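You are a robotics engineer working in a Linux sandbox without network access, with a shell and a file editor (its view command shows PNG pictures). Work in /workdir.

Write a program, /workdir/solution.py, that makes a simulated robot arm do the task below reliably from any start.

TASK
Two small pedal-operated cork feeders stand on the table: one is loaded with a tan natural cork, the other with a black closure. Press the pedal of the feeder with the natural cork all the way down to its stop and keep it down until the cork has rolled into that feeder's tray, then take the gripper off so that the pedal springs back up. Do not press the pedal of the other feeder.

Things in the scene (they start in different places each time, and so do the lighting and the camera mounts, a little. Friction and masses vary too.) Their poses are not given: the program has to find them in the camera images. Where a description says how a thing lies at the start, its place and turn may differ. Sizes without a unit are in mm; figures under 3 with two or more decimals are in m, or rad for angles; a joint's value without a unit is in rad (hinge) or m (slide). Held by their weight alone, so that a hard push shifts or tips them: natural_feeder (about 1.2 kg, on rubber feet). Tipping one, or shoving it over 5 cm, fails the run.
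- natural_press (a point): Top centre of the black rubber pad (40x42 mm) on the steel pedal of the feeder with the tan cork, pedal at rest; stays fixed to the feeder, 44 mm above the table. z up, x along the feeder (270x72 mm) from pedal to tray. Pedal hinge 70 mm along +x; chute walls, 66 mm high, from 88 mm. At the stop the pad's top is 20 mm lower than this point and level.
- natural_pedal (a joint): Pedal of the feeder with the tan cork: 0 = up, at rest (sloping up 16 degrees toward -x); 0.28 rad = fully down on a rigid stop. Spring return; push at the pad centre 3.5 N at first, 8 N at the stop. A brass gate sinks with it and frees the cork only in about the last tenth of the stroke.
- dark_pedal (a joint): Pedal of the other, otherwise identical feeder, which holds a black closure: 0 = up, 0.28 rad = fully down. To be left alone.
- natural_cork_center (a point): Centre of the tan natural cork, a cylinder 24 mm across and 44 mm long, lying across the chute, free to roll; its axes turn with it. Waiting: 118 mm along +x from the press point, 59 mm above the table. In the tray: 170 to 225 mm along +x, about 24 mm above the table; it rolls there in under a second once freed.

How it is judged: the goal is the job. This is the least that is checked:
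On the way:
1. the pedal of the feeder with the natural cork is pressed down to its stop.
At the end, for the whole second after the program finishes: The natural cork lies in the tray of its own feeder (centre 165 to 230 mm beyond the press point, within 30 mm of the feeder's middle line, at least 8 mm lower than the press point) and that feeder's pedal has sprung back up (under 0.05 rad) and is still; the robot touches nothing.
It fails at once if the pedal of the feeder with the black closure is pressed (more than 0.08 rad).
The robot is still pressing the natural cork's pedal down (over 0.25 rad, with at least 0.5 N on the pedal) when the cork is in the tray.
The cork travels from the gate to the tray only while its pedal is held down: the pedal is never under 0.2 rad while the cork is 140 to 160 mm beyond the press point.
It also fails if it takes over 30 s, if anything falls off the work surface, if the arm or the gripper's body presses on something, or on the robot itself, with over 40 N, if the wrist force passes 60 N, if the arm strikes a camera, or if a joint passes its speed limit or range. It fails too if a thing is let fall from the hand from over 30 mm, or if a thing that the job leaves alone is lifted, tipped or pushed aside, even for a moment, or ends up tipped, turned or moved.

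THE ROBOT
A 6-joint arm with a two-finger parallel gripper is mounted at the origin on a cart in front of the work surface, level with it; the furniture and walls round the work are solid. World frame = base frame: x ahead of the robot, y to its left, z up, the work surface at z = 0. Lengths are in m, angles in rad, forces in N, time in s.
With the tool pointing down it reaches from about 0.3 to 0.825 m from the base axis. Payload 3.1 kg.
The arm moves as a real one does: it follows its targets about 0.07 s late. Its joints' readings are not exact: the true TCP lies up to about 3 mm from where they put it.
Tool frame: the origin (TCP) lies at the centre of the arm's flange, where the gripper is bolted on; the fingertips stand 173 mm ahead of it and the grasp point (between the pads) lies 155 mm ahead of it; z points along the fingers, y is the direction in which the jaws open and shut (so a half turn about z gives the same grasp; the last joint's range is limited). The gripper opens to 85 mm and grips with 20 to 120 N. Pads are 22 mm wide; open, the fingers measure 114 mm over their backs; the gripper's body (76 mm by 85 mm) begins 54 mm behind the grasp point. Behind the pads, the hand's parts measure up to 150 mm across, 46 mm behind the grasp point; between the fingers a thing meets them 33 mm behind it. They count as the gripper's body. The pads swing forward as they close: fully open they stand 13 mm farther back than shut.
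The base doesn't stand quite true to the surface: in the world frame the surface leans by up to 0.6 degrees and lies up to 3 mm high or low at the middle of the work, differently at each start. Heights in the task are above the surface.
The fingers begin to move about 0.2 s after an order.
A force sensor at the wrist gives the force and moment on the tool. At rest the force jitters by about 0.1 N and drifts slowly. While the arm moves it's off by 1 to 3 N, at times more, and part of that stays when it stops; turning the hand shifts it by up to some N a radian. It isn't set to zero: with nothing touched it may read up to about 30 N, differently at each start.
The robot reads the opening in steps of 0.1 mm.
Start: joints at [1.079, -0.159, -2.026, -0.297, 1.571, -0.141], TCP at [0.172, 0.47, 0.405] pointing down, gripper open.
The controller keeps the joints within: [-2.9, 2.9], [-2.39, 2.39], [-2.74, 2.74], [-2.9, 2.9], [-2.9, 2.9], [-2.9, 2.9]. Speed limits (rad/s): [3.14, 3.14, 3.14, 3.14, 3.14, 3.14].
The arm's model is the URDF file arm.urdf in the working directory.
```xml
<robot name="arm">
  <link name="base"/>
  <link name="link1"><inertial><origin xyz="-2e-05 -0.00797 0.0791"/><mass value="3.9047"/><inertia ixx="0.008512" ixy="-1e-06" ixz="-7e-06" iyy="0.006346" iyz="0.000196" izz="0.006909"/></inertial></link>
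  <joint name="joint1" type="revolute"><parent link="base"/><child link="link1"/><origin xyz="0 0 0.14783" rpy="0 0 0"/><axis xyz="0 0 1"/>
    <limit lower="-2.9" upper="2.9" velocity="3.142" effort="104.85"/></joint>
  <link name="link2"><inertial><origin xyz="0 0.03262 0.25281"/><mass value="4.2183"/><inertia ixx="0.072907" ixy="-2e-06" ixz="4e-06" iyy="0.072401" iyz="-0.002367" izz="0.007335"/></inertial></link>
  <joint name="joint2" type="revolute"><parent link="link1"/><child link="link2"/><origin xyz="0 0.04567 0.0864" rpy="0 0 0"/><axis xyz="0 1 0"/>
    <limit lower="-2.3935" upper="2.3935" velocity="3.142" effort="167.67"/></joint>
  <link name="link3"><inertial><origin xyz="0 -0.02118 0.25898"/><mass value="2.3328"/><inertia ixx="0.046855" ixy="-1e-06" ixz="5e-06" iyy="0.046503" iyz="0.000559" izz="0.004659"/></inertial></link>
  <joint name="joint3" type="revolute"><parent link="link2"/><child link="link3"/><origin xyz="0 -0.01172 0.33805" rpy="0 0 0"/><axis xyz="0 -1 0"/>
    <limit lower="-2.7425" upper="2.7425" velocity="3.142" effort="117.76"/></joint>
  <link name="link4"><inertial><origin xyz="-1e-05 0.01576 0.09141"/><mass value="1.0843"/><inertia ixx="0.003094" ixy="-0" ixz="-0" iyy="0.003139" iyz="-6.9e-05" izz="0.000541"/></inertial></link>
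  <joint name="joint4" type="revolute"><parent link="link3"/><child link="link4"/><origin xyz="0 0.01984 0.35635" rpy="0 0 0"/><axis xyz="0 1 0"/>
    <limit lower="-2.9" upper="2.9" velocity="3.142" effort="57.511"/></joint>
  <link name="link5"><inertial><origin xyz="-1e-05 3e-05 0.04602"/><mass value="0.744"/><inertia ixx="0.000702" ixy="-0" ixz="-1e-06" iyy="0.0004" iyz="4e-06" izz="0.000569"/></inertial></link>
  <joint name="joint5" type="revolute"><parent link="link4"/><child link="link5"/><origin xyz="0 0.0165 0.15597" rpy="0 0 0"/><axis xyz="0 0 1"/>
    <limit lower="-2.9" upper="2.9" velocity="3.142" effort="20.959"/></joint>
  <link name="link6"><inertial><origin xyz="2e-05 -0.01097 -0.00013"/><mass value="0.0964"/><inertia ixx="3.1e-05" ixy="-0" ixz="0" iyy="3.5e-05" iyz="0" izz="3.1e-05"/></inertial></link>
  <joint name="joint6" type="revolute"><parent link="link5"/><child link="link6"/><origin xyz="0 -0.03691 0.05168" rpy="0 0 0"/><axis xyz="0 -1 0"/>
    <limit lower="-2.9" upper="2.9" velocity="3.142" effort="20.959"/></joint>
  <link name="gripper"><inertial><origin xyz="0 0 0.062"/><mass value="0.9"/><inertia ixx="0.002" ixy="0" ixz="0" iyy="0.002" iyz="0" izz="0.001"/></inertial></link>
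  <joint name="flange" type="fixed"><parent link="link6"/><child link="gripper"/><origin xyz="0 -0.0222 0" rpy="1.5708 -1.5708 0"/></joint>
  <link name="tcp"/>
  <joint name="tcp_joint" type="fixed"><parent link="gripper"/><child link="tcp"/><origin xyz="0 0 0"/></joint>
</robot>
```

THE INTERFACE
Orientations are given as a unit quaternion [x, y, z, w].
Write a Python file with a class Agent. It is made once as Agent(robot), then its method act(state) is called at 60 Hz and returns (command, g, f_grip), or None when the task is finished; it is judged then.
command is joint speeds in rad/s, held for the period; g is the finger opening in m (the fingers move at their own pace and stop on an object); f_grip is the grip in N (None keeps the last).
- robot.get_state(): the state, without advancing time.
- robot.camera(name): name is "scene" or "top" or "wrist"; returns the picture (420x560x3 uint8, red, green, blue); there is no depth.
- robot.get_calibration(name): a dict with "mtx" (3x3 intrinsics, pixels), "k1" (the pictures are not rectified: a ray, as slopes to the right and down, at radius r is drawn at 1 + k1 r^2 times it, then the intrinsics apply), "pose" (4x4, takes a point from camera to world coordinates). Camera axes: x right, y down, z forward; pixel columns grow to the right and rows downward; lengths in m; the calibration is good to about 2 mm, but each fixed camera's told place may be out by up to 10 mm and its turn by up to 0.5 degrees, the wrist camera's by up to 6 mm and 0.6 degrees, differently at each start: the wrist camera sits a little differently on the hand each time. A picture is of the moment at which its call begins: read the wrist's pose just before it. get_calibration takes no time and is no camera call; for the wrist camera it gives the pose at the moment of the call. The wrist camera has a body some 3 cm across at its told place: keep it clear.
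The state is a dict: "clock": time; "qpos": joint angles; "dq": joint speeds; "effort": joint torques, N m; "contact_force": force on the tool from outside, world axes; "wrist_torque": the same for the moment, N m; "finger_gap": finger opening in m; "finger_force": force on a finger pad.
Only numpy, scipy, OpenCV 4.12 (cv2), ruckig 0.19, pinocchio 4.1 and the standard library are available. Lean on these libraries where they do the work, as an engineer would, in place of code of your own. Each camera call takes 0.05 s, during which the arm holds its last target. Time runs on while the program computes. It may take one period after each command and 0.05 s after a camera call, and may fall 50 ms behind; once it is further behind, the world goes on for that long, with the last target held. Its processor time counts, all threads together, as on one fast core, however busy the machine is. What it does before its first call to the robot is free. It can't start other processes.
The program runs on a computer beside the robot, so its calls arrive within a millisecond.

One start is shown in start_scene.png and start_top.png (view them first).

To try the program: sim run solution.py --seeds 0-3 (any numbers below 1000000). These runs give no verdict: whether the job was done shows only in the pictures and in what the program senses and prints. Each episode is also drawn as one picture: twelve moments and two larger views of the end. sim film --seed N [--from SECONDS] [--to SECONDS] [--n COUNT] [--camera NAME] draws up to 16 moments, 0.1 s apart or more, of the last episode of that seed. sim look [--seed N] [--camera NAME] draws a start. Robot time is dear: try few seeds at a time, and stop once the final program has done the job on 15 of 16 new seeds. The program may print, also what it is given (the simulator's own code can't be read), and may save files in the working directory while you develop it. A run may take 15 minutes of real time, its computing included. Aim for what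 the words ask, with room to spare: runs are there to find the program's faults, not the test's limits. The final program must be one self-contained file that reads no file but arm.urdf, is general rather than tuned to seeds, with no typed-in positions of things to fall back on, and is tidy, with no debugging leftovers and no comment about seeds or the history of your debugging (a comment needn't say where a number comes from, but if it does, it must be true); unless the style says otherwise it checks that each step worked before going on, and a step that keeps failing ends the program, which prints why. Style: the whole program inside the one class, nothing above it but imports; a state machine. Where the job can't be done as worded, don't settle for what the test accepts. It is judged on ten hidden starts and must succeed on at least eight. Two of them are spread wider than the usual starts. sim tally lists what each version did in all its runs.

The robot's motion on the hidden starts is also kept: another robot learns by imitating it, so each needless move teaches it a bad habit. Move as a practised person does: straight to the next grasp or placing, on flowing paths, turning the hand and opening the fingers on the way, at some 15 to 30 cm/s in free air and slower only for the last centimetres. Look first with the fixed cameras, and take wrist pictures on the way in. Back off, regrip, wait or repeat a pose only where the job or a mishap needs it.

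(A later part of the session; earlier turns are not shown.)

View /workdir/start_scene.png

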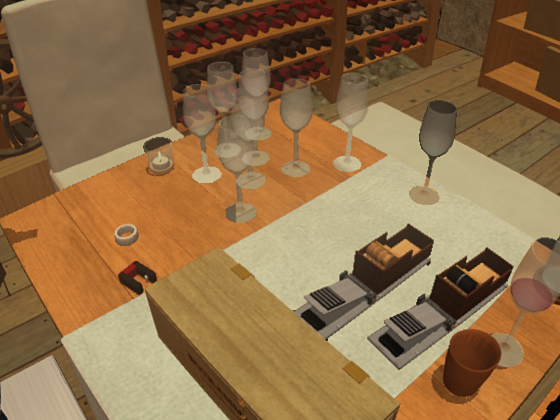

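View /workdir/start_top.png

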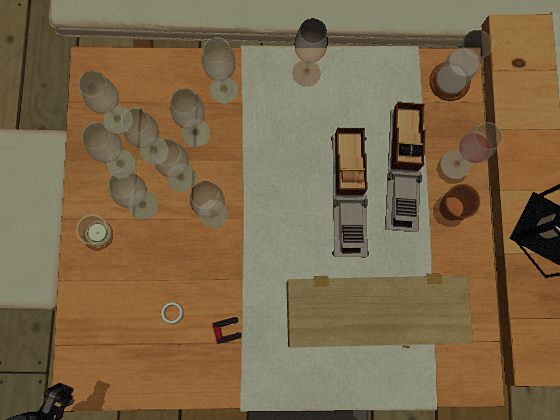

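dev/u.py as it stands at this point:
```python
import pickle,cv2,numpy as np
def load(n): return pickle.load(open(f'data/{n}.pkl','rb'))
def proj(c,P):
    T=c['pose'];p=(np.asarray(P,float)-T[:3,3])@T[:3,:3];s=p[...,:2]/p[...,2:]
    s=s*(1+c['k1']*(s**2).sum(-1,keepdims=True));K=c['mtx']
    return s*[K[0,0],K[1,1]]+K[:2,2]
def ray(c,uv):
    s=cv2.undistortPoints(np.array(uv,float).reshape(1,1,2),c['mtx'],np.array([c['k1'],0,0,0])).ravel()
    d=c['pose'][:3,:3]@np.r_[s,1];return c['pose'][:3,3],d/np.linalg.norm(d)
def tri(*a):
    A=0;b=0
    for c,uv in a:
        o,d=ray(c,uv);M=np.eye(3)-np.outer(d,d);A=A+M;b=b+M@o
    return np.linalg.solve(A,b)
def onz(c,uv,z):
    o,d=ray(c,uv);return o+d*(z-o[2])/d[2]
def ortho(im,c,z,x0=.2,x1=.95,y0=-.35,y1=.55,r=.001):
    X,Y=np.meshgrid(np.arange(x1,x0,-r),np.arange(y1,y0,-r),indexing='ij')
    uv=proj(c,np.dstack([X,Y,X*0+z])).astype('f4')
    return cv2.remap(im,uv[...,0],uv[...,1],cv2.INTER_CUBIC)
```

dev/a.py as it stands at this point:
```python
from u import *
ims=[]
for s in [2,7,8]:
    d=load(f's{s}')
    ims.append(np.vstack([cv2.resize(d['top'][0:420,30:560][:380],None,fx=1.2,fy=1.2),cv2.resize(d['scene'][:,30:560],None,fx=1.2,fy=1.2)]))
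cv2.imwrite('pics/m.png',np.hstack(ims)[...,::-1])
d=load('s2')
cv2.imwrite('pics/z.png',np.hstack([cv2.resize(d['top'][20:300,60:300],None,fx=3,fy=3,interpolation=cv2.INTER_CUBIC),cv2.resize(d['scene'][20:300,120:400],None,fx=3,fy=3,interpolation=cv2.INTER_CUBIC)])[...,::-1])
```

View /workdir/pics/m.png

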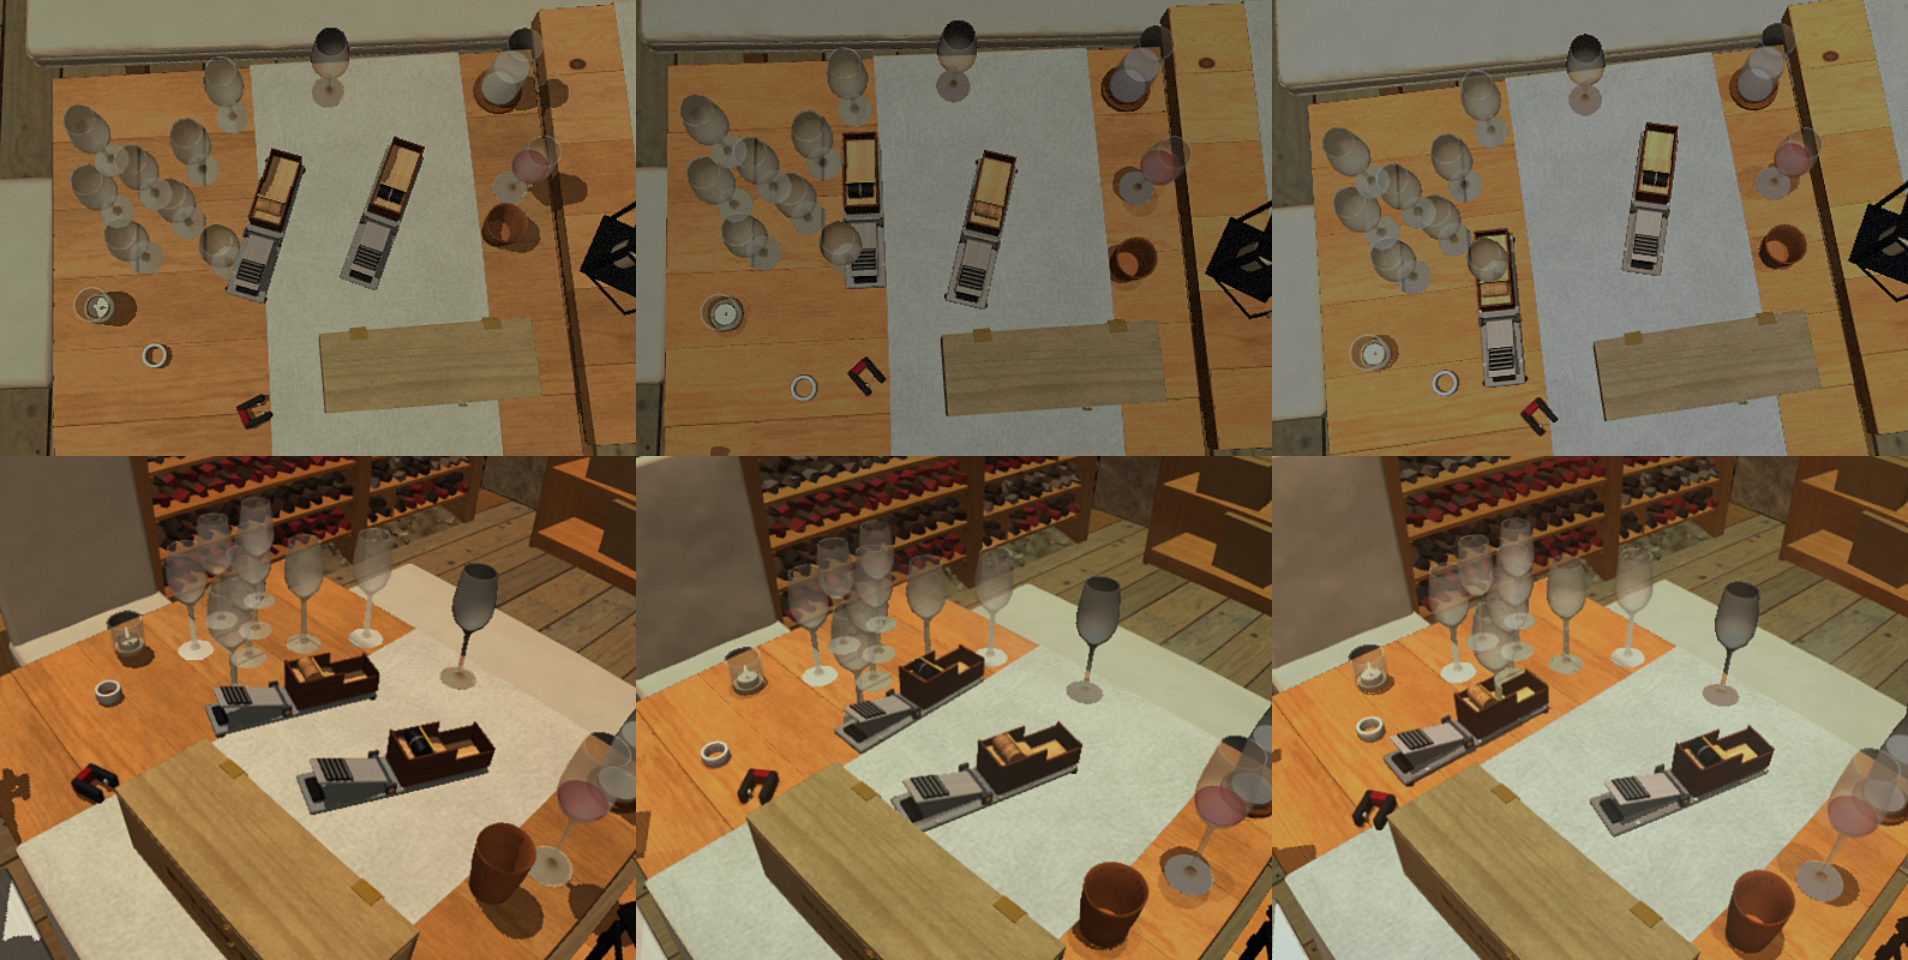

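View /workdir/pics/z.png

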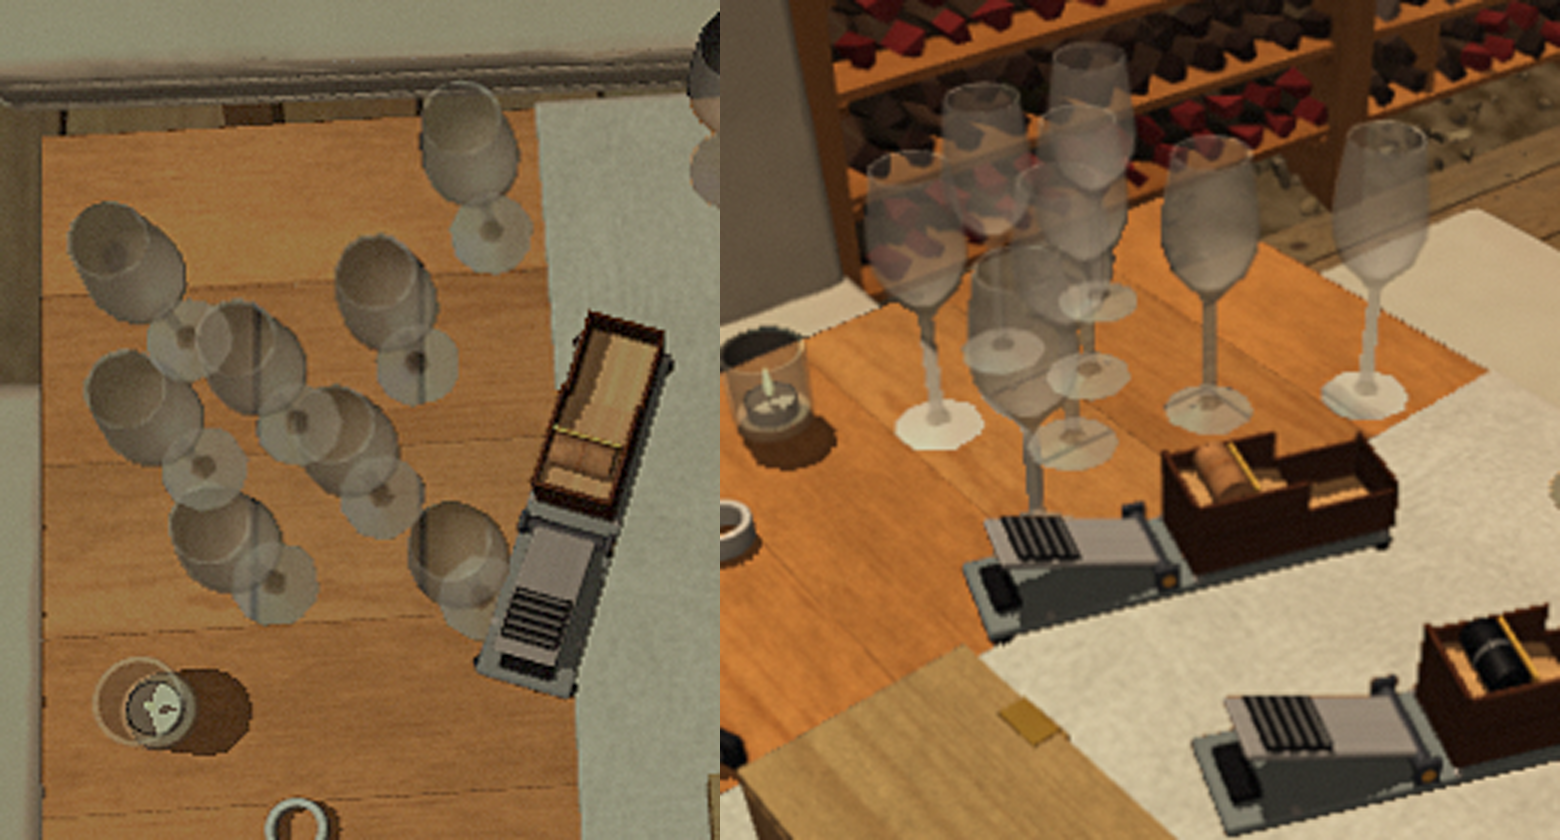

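```bash
cd /workdir; cat > dev/a.py <<'E'
from u import *
np.set_printoptions(precision=4,suppress=True)
d=load('s2');t,s=d['top_c'],d['scene_c']
print('glass rim',tri((t,(60+450/3,20+543/3)),(s,(120+(1020-720)/3,20+265/3))))
print('glass2 rim',tri((t,(60+462/3,20+120/3)),(s,(120+(1385-720)/3,20+137/3))), 'foot',tri((t,(60+492/3,20+234/3)),(s,(120+(1365-720)/3,20+395/3))))
print('box corner',tri((t,(30+320/1.2,334/1.2)),(s,(30+203/1.2,(740-456)/1.2))))
print('hinge2',tri((t,(30+492/1.2,323/1.2)),(s,(30+367/1.2,(892-456)/1.2))))
d=load('s1');t,s=d['top_c'],d['scene_c']
T=lambda x,y:(t,(220+(x+.5)/4-.5,60+(y+.5)/4-.5));S=lambda x,y:(s,(220+(x-840+.5)/4-.5,140+(y+.5)/4-.5))
pts={'pad':(T(519,597),S(1278,606)),'baseNL':(T(450,693),S(1135,672)),'baseNR':(T(588,683),S(1270,778)),'wallNL':(T(440,424),S(1380,410)),'wallNR':(T(558,413),S(1492,487)),'wallFL':(T(417,185),S(1573,296)),'pedNL':(T(477,651),S(1184,604)),'pedNR':(T(565,645),S(1276,671)),'cork':(T(498,370),S(1480,418)),'stop':(T(520,660),S(1222,693))}
for k,v in pts.items(): print(k,tri(*v))
for i in range(12):
    d=load(f's{i}');print(d['top_c']['pose'][:3,3],d['scene_c']['pose'][:3,3])
import pinocchio as pin
m=pin.buildModelFromUrdf('arm.urdf');D=m.createData();d=load('s1');pin.framesForwardKinematics(m,D,d['st']['qpos'])
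M=D.oMf[m.getFrameId('tcp')].homogeneous;print(M,np.linalg.inv(M)@d['wrist_c']['pose'])
for j in range(1,7):print(D.oMi[j].translation)
E
python dev/a.py
```

```text
glass rim [0.5756 0.254  0.2044]
glass2 rim [0.8564 0.2453 0.2072] foot [0.858  0.2472 0.001 ]
box corner [0.4299 0.0951 0.1105]
hinge2 [ 0.4414 -0.1891  0.1075]
pad [ 0.5741 -0.0285  0.0331]
baseNL [ 0.5306  0.0058 -0.0066]
baseNR [ 0.534  -0.0683 -0.0008]
wallNL [0.6641 0.0105 0.0526]
wallNR [ 0.6668 -0.0504  0.0551]
wallFL [0.7987 0.0177 0.0355]
pedNL [ 0.5462 -0.0054  0.0339]
pedNR [ 0.5491 -0.0521  0.0358]
cork [ 0.6912 -0.0204  0.0548]
stop [ 0.5449 -0.0308  0.0051]
[0.3393 0.124  1.367 ] [ 0.1878 -0.4027  0.6275]
[0.3451 0.1232 1.3584] [ 0.2108 -0.3793  0.6297]
[0.3212 0.1033 1.3888] [ 0.1806 -0.4006  0.6273]
[0.3248 0.1088 1.379 ] [ 0.1863 -0.3855  0.629 ]
[0.3449 0.1224 1.3558] [ 0.2025 -0.3729  0.6578]
[0.3129 0.1076 1.3817] [ 0.1966 -0.3743  0.6222]
[0.3285 0.0994 1.3906] [ 0.211  -0.3691  0.6566]
[0.3279 0.1182 1.3546] [ 0.1697 -0.3942  0.6174]
[0.3162 0.1252 1.379 ] [ 0.1773 -0.3768  0.6466]
[0.322  0.1219 1.3834] [ 0.186  -0.3626  0.6299]
[0.335  0.1081 1.391 ] [ 0.1787 -0.3768  0.6278]
[0.3061 0.1224 1.3523] [ 0.1717 -0.3722  0.6427]
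[[ 0.3414  0.9399 -0.0084  0.1698]
 [ 0.9398 -0.3414 -0.0116  0.4687]
 [-0.0138 -0.0039 -0.9999  0.3995]
 [ 0.      0.      0.      1.    ]] [[ 0.0004 -0.9507 -0.31    0.0804]
 [ 1.      0.0003  0.0005  0.0132]
 [-0.0003 -0.31    0.9507  0.031 ]
 [ 0.      0.      0.      1.    ]]
[0.     0.     0.1478]
[-0.0403  0.0215  0.2342]
[-0.055  -0.0311  0.568 ]
[0.0873 0.2783 0.4615]
[0.146  0.4237 0.4593]
[0.17   0.4689 0.4217]
```

```bash
cd /workdir; cat > dev/probe.py <<'E'
import numpy as np, pickle, pinocchio as pin
from scipy.spatial.transform import Rotation as Ro
class Agent:
    def __init__(s, robot):
        s.r=robot; s.m=pin.buildModelFromUrdf('arm.urdf'); s.d=s.m.createData(); s.f=s.m.getFrameId('tcp')
        s.g=None; s.log=[]; s.pics=[]
    def fk(s,q):
        J=pin.computeFrameJacobian(s.m,s.d,q,s.f,pin.LOCAL_WORLD_ALIGNED); pin.framesForwardKinematics(s.m,s.d,q)
        M=s.d.oMf[s.f]; R=M.rotation.copy(); a=R[:,2]*.173; J[:3]-=pin.skew(a)@J[3:]
        return M.translation+a,R,J
    def snap(s,tag,cams):
        for n in cams:
            st=s.r.get_state(); c=s.r.get_calibration(n); s.pics.append(dict(tag=tag,cam=n,c=c,st=st,im=s.r.camera(n)))
    def step(s,p,R,v,w):
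        P,Q,J=s.fk(s.q)
        dq=np.linalg.solve(J,np.r_[(p-P)*60,pin.log3(R@Q.T)*60]); s.q=s.q+dq/60
        return dq
    def move(s,p1,R1,T,shots=()):
        p0,R0,_=s.fk(s.q); w=pin.log3(R1@R0.T); n=int(T*60)
        for i in range(1,n+1):
            u=i/n; u=u**3*(10-15*u+6*u*u)
            if i in shots: s.snap('mv',['wrist'])
            yield s.step(p0+(p1-p0)*u,pin.exp3(w*u)@R0,0,0)
    def wait(s,T):
        for i in range(int(T*60)): yield np.zeros(6)
    def run(s):
        s.q=s.st['qpos'].copy(); s.snap('start',['top','scene'])
        pad=np.array([.572,-.027,.044]); R=pin.exp3(np.array([0,.14,0]))@np.diag([1.,-1,-1]); ax=-R[:,2]
        yield from s.move(pad+ax*.17+[.07,0,0],R,2.8); yield from s.wait(.3); s.snap('far',['wrist'])
        yield from s.move(pad+ax*.10+[.0,.05,0],R,.8); yield from s.wait(.3); s.snap('side',['wrist'])
        yield from s.move(pad+ax*.10,R,.5); yield from s.wait(.3); s.snap('mid',['wrist'])
        yield from s.move(pad+ax*.02,R,.9,(27,)); yield from s.wait(.2); s.snap('near',['wrist'])
        f0=s.st['contact_force'].copy(); p=s.fk(s.q)[0]
        for i in range(200):
            f=(s.st['contact_force']-f0)[2]
            p=p+np.array([-.15,0,-1])*np.clip((16-f)*.002,-.01,.03)/60
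            if i>100 and i%15==0: s.snap('hold',['top','scene'])
            yield s.step(p,R,0,0)
        s.snap('held',['wrist','top','scene'])
        yield from s.move(p+ax*.07,R,1.0); yield from s.wait(.2); s.snap('end',['wrist','top','scene'])
    def act(s,st):
        s.st=st
        if s.g is None: s.g=s.run()
        try: dq=next(s.g)
        except StopIteration:
            pickle.dump((s.log,s.pics),open('data/probe.pkl','wb')); return None
        s.log.append((st['clock'],*s.fk(s.q)[0],*s.fk(st['qpos'])[0],*st['contact_force'],st['finger_gap']))
        return dq,0.,40.
E
sim run dev/probe.py --seeds 1; ls pics
cat > dev/a.py <<'E'
from u import *
np.set_printoptions(precision=4,suppress=True,linewidth=200)
log,pics=load('probe');log=np.array(log)
for r in log[::8]:print(r)
w=[p for p in pics if p['cam']=='wrist'];print([p['tag'] for p in w])
w=[p['im'] for p in w]; w+=[w[0]*0]*(9-len(w))
cv2.imwrite('pics/m.png',np.vstack([np.hstack(w[i*3:i*3+3]) for i in range(3)])[...,::-1])
E
python dev/a.py
```

View /workdir/pics/m.png

```text
seed 1: ran (13.28 s)
  peaks (forces smoothed over 0.04 s; joint_speed as a share of its limit): {'wrist_N': 21.81, 'joint_speed': 0.31}
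seed 1 drawn, picture: /workdir/pics/film_13_1.png
1 run
film_13_1.png
look_1.png
look_2.png
look_3.png
m.png
w.png
z.png
[ 0.      0.1684  0.4666  0.2265  0.1684  0.4667  0.2265  0.6775 -4.4791 -2.011   0.0854]
[ 0.2333  0.1691  0.466   0.2265  0.1684  0.4666  0.2266  0.8374 -4.5847 -2.1126  0.0854]
[ 0.3667  0.1728  0.4623  0.2263  0.1689  0.4665  0.2281  0.0628 -4.3759 -2.3324  0.0776]
[ 0.5     0.1813  0.4538  0.2261  0.1769  0.4628  0.2318  0.3845 -3.5513 -1.1662  0.059 ]
[ 0.6333  0.1958  0.4394  0.2257  0.1899  0.4524  0.2325  0.0158 -3.7928 -2.4743  0.0387]
[ 0.7667  0.2168  0.4186  0.2251  0.2079  0.4347  0.2319  0.4253 -3.5537 -2.4658  0.0176]
[ 0.9     0.2441  0.3915  0.2243  0.2322  0.4107  0.2313  0.096  -3.8644 -2.0137  0.0001]
[ 1.0333  0.2772  0.3586  0.2234  0.2625  0.3806  0.2306 -0.5713 -4.8985 -0.9639  0.    ]
[ 1.1667  0.3151  0.321   0.2223  0.298   0.3452  0.2297 -1.1607 -4.9279 -3.3125  0.    ]
[ 1.3     0.3567  0.2797  0.2211  0.3359  0.3044  0.227  -0.7438 -4.6404 -0.2855  0.    ]
[ 1.4333  0.4004  0.2363  0.2199  0.3773  0.2618  0.2249  2.0227 -3.1085 -3.3481  0.    ]
[ 1.5667  0.4447  0.1923  0.2186  0.4215  0.2176  0.2239 -0.4323 -4.009  -2.4661  0.    ]
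[ 1.7     0.488   0.1493  0.2174  0.4655  0.1735  0.2226 -1.1438 -5.3334 -2.4761  0.    ]
[ 1.8333  0.5288  0.1088  0.2162  0.5078  0.131   0.2215 -0.0568 -4.2369 -0.2327  0.    ]
[ 1.9667  0.5657  0.0723  0.2152  0.5469  0.0915  0.2203 -0.4271 -3.6031 -1.5457  0.    ]
[ 2.1     0.5974  0.0408  0.2143  0.5818  0.0551  0.2193 -0.3396 -4.4342 -2.1045  0.    ]
[ 2.2333  0.6231  0.0152  0.2135  0.611   0.0212  0.2184  1.3359 -4.8568 -2.4958  0.    ]
[ 2.3667  0.6425 -0.0039  0.213   0.6337 -0.0029  0.2177  0.0645 -4.5667 -1.5723  0.    ]
[ 2.5     0.6554 -0.0168  0.2126  0.65   -0.0196  0.2172 -0.1194 -4.3934 -1.8661  0.    ]
[ 2.6333  0.6626 -0.0239  0.2124  0.6604 -0.0302  0.2169 -0.6316 -4.8252 -1.7028  0.    ]
[ 2.7667  0.6654 -0.0267  0.2123  0.6665 -0.0332  0.2173 -0.8715 -4.5646 -1.7249  0.    ]
[ 2.9     0.6657 -0.027   0.2123  0.6686 -0.0333  0.2173 -0.9689 -4.5652 -1.9832  0.    ]
[ 3.0333  0.6657 -0.027   0.2123  0.6691 -0.033   0.2173 -0.8383 -4.4105 -1.8455  0.    ]
[ 3.1667  0.6657 -0.027   0.2123  0.6694 -0.0317  0.2172 -0.9754 -4.3539 -1.8821  0.    ]
[ 3.35    0.6638 -0.0258  0.2106  0.6695 -0.0302  0.2172 -1.0515 -4.8121 -1.8811  0.    ]
[ 3.4833  0.6514 -0.018   0.1999  0.6649 -0.0267  0.211   0.2552 -4.8607 -1.9847  0.    ]
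[ 3.6167  0.6289 -0.004   0.1804  0.648  -0.0157  0.1952 -0.0542 -5.0115 -2.3034  0.    ]
[ 3.75    0.6052  0.0109  0.1598  0.6241 -0.0001  0.1743  0.3145 -4.1911 -2.1336  0.    ]
[ 3.8833  0.5898  0.0206  0.1464  0.603   0.015   0.1558 -1.6207 -4.6064 -2.7037  0.    ]
[ 4.0167  0.586   0.023   0.143   0.5924  0.0277  0.1468 -1.6212 -4.3654 -2.8109  0.    ]
[ 4.15    0.586   0.023   0.143   0.5915  0.0247  0.1469 -0.637  -4.607  -1.8076  0.    ]
[ 4.2833  0.586   0.023   0.143   0.5911  0.0233  0.1475 -0.8342 -4.2942 -2.112   0.    ]
[ 4.4667  0.586   0.0212  0.143   0.5908  0.0217  0.1477 -0.9104 -4.2222 -2.1081  0.    ]
[ 4.6     0.5859  0.0042  0.143   0.5906  0.0181  0.1478 -0.5377 -2.5996 -1.5208  0.    ]
[ 4.7333  0.5859 -0.0188  0.143   0.5906 -0.007   0.1478 -0.41   -4.3467 -1.3515  0.    ]
[ 4.8667  0.586  -0.027   0.143   0.5899 -0.032   0.148  -0.6389 -4.9069 -2.0128  0.    ]
[ 5.      0.586  -0.027   0.143   0.5897 -0.0329  0.1481 -1.1011 -4.7423 -1.5059  0.    ]
[ 5.1333  0.586  -0.027   0.143   0.5901 -0.0287  0.148  -0.5108 -4.0769 -1.663   0.    ]
[ 5.3167  0.5859 -0.027   0.1425  0.59   -0.0295  0.148  -0.8479 -4.2261 -1.7067  0.    ]
[ 5.45    0.5849 -0.027   0.1356  0.5918 -0.0298  0.1489 -0.6747 -4.5961 -0.7735  0.    ]
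[ 5.5833  0.5826 -0.027   0.1194  0.59   -0.0296  0.1371 -0.5578 -4.2822 -1.8321  0.    ]
[ 5.7667  0.5796 -0.027   0.0979  0.5849 -0.0288  0.1112 -2.1961 -4.2235 -4.4353  0.    ]
[ 5.9     0.5768 -0.027   0.0783  0.5844 -0.0286  0.0956 -1.5188 -4.1634 -2.5848  0.    ]
[ 6.0333  0.5752 -0.027   0.0666  0.5815 -0.0281  0.0779 -0.8727 -5.0249 -1.7361  0.    ]
[ 6.1667  0.5748 -0.027   0.0638  0.5802 -0.0279  0.0697 -0.9747 -4.5754 -2.4136  0.    ]
[ 6.3     0.5748 -0.027   0.0638  0.5804 -0.0279  0.069  -0.8975 -4.1932 -1.9184  0.    ]
[ 6.4833  0.5746 -0.027   0.0623  0.5801 -0.0289  0.0687 -0.8048 -4.4402 -1.7908  0.    ]
[ 6.6167  0.574  -0.027   0.0583  0.5794 -0.0294  0.0652 -0.9652 -4.3161 -2.1604  0.    ]
[ 6.75    0.5734 -0.027   0.0543  0.5787 -0.0296  0.0609 -0.6826 -4.467  -1.7273  0.    ]
[ 6.8833  0.5728 -0.027   0.0503  0.5781 -0.0297  0.0569 -0.6784 -4.3142 -1.972   0.    ]
[ 7.0167  0.5722 -0.027   0.0463  0.5775 -0.0297  0.0529 -0.7206 -4.5614 -1.7924  0.    ]
[ 7.15    0.5716 -0.027   0.0423  0.577  -0.0297  0.0489 -0.9881 -4.0795 -1.7257  0.    ]
[ 7.2833  0.571  -0.027   0.0383  0.5764 -0.0297  0.0448 -0.8008 -4.8801 -1.9895  0.    ]
[ 7.4167  0.5705 -0.027   0.0349  0.5762 -0.0298  0.0416 -3.535  -4.3699  2.2235 -0.    ]
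[ 7.55    0.57   -0.027   0.0318  0.5755 -0.0299  0.0382 -3.9011 -4.4228  2.6476 -0.    ]
[ 7.6833  0.5696 -0.027   0.0289  0.5749 -0.0301  0.035  -4.7393 -4.4775  3.7335 -0.    ]
[ 7.8167  0.5692 -0.027   0.0263  0.5743 -0.0301  0.0321 -6.4602 -3.6652  5.178  -0.    ]
[ 7.95    0.5688 -0.027   0.024   0.574  -0.0302  0.0297 -7.1464 -3.6016  6.3618 -0.    ]
[ 8.0833  0.5685 -0.027   0.0219  0.5736 -0.0302  0.0277 -7.8029 -3.4763  6.8802 -0.    ]
[ 8.3167  0.5682 -0.027   0.02    0.5732 -0.0303  0.0251 -8.4823 -3.5267  7.2003 -0.    ]
[ 8.45    0.5679 -0.027   0.0181  0.5733 -0.0303  0.024  -6.9284 -3.7118  6.9556 -0.    ]
[  8.6833   0.5678  -0.027    0.0175   0.5736  -0.0304   0.0233 -13.6972  -2.9828  15.8587  -0.    ]
[  8.8167   0.5679  -0.027    0.0179   0.5736  -0.0304   0.0233 -13.752   -3.1496  15.9747  -0.    ]
[  9.05     0.568   -0.027    0.0183   0.5736  -0.0304   0.0233 -13.6734  -3.0214  15.8826  -0.    ]
[  9.1833   0.568   -0.027    0.0188   0.5736  -0.0304   0.0233 -13.5747  -3.0513  15.8935  -0.    ]
[  9.4167   0.5681  -0.027    0.0192   0.5736  -0.0304   0.0233 -13.65    -2.9678  15.9391  -0.    ]
[  9.55     0.5682  -0.027    0.0197   0.5736  -0.0304   0.0233 -13.5914  -2.9583  15.8524  -0.    ]
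[  9.7833   0.5682  -0.027    0.0201   0.5736  -0.0304   0.0233 -13.5367  -3.0279  15.8175  -0.    ]
[  9.9167   0.5683  -0.027    0.0205   0.5735  -0.0303   0.0233 -11.4748  -3.347   15.8443  -0.    ]
[10.15    0.5684 -0.027   0.021   0.5735 -0.0303  0.0233 -9.6625 -3.4175 15.9934 -0.    ]
[10.2833  0.5684 -0.027   0.0213  0.5734 -0.0303  0.0234 -6.9577 -3.8207 13.9328 -0.    ]
[10.6667  0.5684 -0.027   0.0213  0.5734 -0.0303  0.0234 -6.4634 -3.755  13.7828 -0.    ]
[10.8     0.5689 -0.027   0.0244  0.5732 -0.0303  0.0237 -0.2428 -4.3792  8.065  -0.    ]
[10.9333  0.5702 -0.027   0.0341  0.5735 -0.0302  0.0283  5.3122 -5.1148  3.3703 -0.    ]
[11.0667  0.5724 -0.027   0.0494  0.5733 -0.0297  0.0382  1.5371 -4.1945  0.0473 -0.    ]
[11.2     0.5748 -0.027   0.0665  0.5741 -0.0298  0.0529 -1.2134 -4.346  -1.9887  0.    ]
[11.3333  0.5768 -0.027   0.0807  0.5768 -0.0302  0.0695 -0.8564 -3.7163 -1.52    0.    ]
[11.4667  0.5779 -0.027   0.0887  0.5792 -0.0306  0.0829 -0.3503 -4.6125 -2.1275  0.    ]
[11.6     0.5782 -0.027   0.0905  0.5816 -0.0309  0.0914 -1.1075 -4.2787 -1.5938  0.    ]
[11.7333  0.5782 -0.027   0.0905  0.582  -0.031   0.0932 -0.8503 -4.5747 -2.1439  0.    ]
['far', 'side', 'mid', 'mv', 'near', 'held', 'end']
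```

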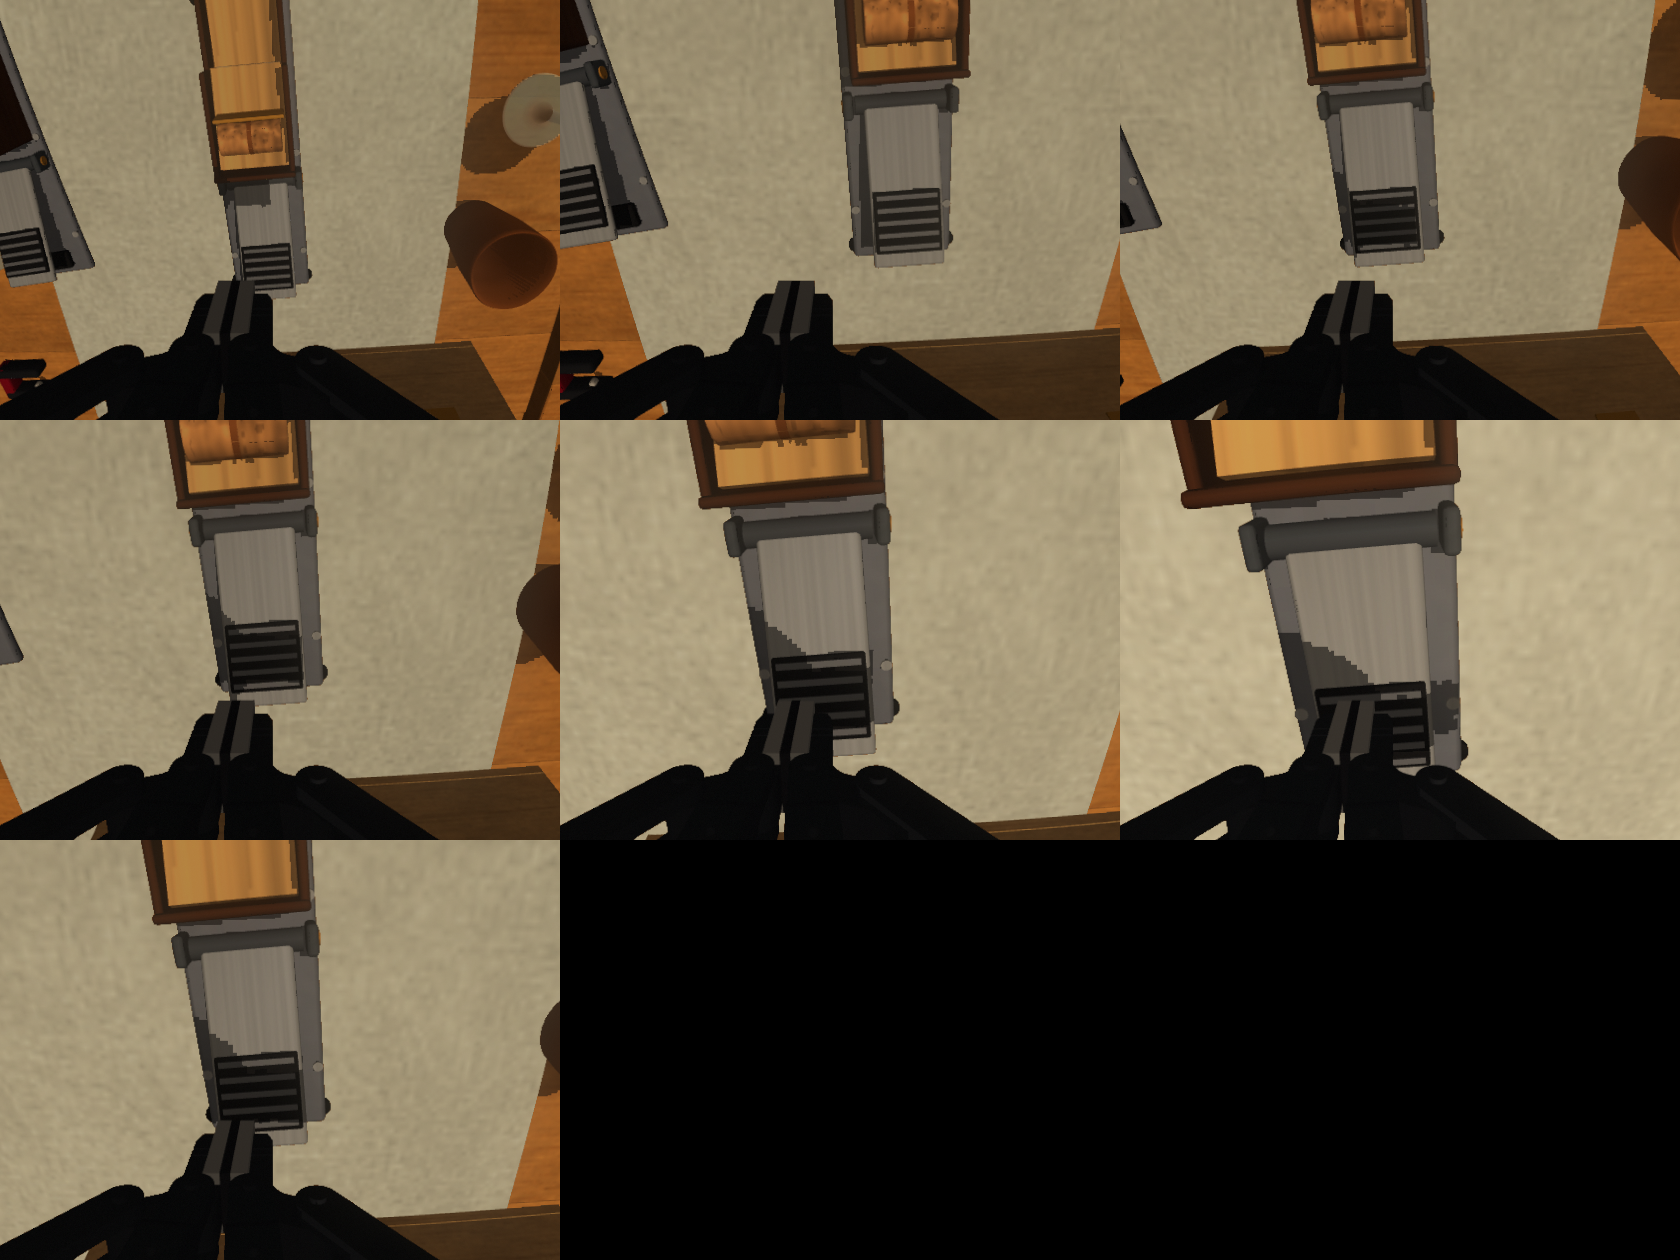

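```bash
cd /workdir; cat > dev/a.py <<'E'
from u import *
np.set_printoptions(precision=4,suppress=True,linewidth=200)
log,pics=load('probe');log=np.array(log)
rows=[]
for cam,sl in [('top',np.s_[70:260,300:440]),('scene',np.s_[170:360,300:440])]:
    w=[p for p in pics if p['cam']==cam];w=[w[i] for i in (0,1,2,3,4,5,-1)];print([round(p['st']['clock'],2) for p in w])
    rows.append(np.hstack([cv2.resize(p['im'][sl],None,fx=2,fy=2,interpolation=cv2.INTER_CUBIC) for p in w]))
cv2.imwrite('pics/m.png',np.vstack(rows)[...,::-1])
for r in log[(log[:,0]>5.6)&(log[:,0]<5.95)]:print(r)
for r in log[(log[:,0]>8.3)&(log[:,0]<8.75)]:print(r)
# metric views in feeder frame
def view(p,pose,z,tilt=0):
    X,Y=np.meshgrid(np.arange(240,-60,-1/3),np.arange(50,-50,-1/3),indexing='ij')
    c,s=np.cos(pose[2]),np.sin(pose[2]);P=np.dstack([pose[0]+(c*X-s*Y)/1e3,pose[1]+(s*X+c*Y)/1e3,(z-tilt*X)/1e3])
    uv=proj(p['c'],P).astype('f4');o=cv2.remap(p['im'],uv[...,0],uv[...,1],cv2.INTER_CUBIC);o=(255*(o/255.)**.7).astype('u1')
    for x in range(-60,240,10): cv2.line(o,(0,(240-x)*3),(10 if x%50 else 25,(240-x)*3),(0,0,255)); 
    for y in range(-50,50,10): cv2.line(o,((50-y)*3,885),((50-y)*3,900),(0,0,255))
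    cv2.drawMarker(o,(150,720),(255,0,0))
    return o
W={p['tag']:p for p in pics if p['cam']=='wrist'};pose=(.574,-.029,.06)
cv2.imwrite('pics/z.png',np.hstack([view(W['side'],pose,44,.287),view(W['mid'],pose,44,.287),view(W['side'],pose,8),view(W['side'],pose,66),view(W['far'],pose,66),view(W['far'],pose,45)])[...,::-1])
E
python dev/a.py
```

View /workdir/pics/m.png

View /workdir/pics/z.png

```text
[0.0, 8.2, 8.55, 8.9, 9.25, 9.6, 11.88]
[0.05, 8.25, 8.6, 8.95, 9.3, 9.65, 11.93]
[ 5.6167  0.5819 -0.027   0.1143  0.5892 -0.0294  0.1325 -1.124  -3.967  -1.8378  0.    ]
[ 5.6333  0.5815 -0.027   0.1116  0.5889 -0.0294  0.1301 -0.5052 -3.8822 -1.6051  0.    ]
[ 5.65    0.5811 -0.027   0.1089  0.5885 -0.0293  0.1277 -0.339  -4.3424 -2.267   0.    ]
[ 5.6667  0.5807 -0.027   0.1062  0.5882 -0.0293  0.1252 -0.654  -4.8108 -1.7575  0.    ]
[ 5.6833  0.5804 -0.027   0.1034  0.5879 -0.0292  0.1226 -0.7316 -4.2646 -2.0681  0.    ]
[ 5.75    0.58   -0.027   0.1007  0.5853 -0.0288  0.1126 -1.5626 -3.3952 -5.0122  0.    ]
[ 5.7667  0.5796 -0.027   0.0979  0.5849 -0.0288  0.1112 -2.1961 -4.2235 -4.4353  0.    ]
[ 5.7833  0.5792 -0.027   0.0952  0.5852 -0.0288  0.1103 -1.5296 -4.3176 -2.8817  0.    ]
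[ 5.8     0.5788 -0.027   0.0926  0.5858 -0.0288  0.1096 -0.6407 -4.4047 -0.813   0.    ]
[ 5.8167  0.5785 -0.027   0.09    0.5864 -0.0289  0.1085 -0.4881 -4.4638  0.0494  0.    ]
[ 5.8333  0.5781 -0.027   0.0874  0.5866 -0.0289  0.1068  0.091  -4.5176  0.6785  0.    ]
[ 5.85    0.5778 -0.027   0.085   0.5864 -0.0289  0.1045 -0.2171 -4.4657 -0.0836  0.    ]
[ 5.8667  0.5774 -0.027   0.0827  0.5859 -0.0288  0.1017 -0.1645 -4.4947 -0.8282  0.    ]
[ 5.8833  0.5771 -0.027   0.0804  0.5852 -0.0287  0.0987 -0.8947 -4.4653 -2.0154  0.    ]
[ 5.9     0.5768 -0.027   0.0783  0.5844 -0.0286  0.0956 -1.5188 -4.1634 -2.5848  0.    ]
[ 5.9167  0.5766 -0.027   0.0763  0.5837 -0.0285  0.0927 -1.6969 -4.0765 -3.1785  0.    ]
[ 5.9333  0.5763 -0.027   0.0745  0.5832 -0.0284  0.09   -1.0921 -4.3802 -2.9707  0.    ]
[ 8.3167  0.5682 -0.027   0.02    0.5732 -0.0303  0.0251 -8.4823 -3.5267  7.2003 -0.    ]
[ 8.3333  0.5682 -0.027   0.0198  0.5732 -0.0303  0.0251 -8.6677 -3.5132  7.4709 -0.    ]
[ 8.35    0.5682 -0.027   0.0195  0.5732 -0.0303  0.025  -9.0793 -3.6134  7.6546 -0.    ]
[ 8.3667  0.5681 -0.027   0.0193  0.5732 -0.0303  0.0249 -9.3058 -3.6797  7.9432 -0.    ]
[ 8.3833  0.5681 -0.027   0.0191  0.5732 -0.0303  0.0247 -9.0417 -3.619   7.9078 -0.    ]
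[ 8.4     0.5681 -0.027   0.0189  0.5732 -0.0303  0.0245 -8.5672 -3.5496  7.6764 -0.    ]
[ 8.4167  0.568  -0.027   0.0187  0.5731 -0.0303  0.0243 -8.526  -3.5814  7.6924 -0.    ]
[ 8.4333  0.568  -0.027   0.0184  0.5731 -0.0303  0.0241 -5.9887 -4.0521  5.2984 -0.    ]
[ 8.45    0.5679 -0.027   0.0181  0.5733 -0.0303  0.024  -6.9284 -3.7118  6.9556 -0.    ]
[ 8.4667  0.5679 -0.027   0.0179  0.5734 -0.0303  0.024  -6.3542 -3.7931  7.2855 -0.    ]
[ 8.4833  0.5679 -0.027   0.0177  0.5735 -0.0303  0.0239 -7.5166 -3.5122  7.7917 -0.    ]
[ 8.5     0.5678 -0.027   0.0175  0.5735 -0.0303  0.0237 -7.6995 -3.7016  8.3844 -0.    ]
[ 8.5167  0.5678 -0.027   0.0174  0.5735 -0.0303  0.0235 -9.6829 -3.4968 12.0267 -0.    ]
[  8.5333   0.5678  -0.027    0.0174   0.5735  -0.0303   0.0235 -11.0175  -3.3035  12.9974  -0.    ]
[  8.55     0.5678  -0.027    0.0174   0.5736  -0.0304   0.0235 -12.0139  -3.0067  13.924   -0.    ]
[  8.6667   0.5678  -0.027    0.0174   0.5736  -0.0304   0.0233 -13.7539  -2.9744  15.8902  -0.    ]
[  8.6833   0.5678  -0.027    0.0175   0.5736  -0.0304   0.0233 -13.6972  -2.9828  15.8587  -0.    ]
[  8.7      0.5678  -0.027    0.0175   0.5736  -0.0304   0.0233 -13.7203  -2.9502  15.9176  -0.    ]
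[  8.7167   0.5679  -0.027    0.0176   0.5736  -0.0304   0.0233 -13.7102  -2.9912  15.8251  -0.    ]
[  8.7333   0.5679  -0.027    0.0176   0.5736  -0.0304   0.0233 -13.5862  -3.0375  15.7982  -0.    ]
```

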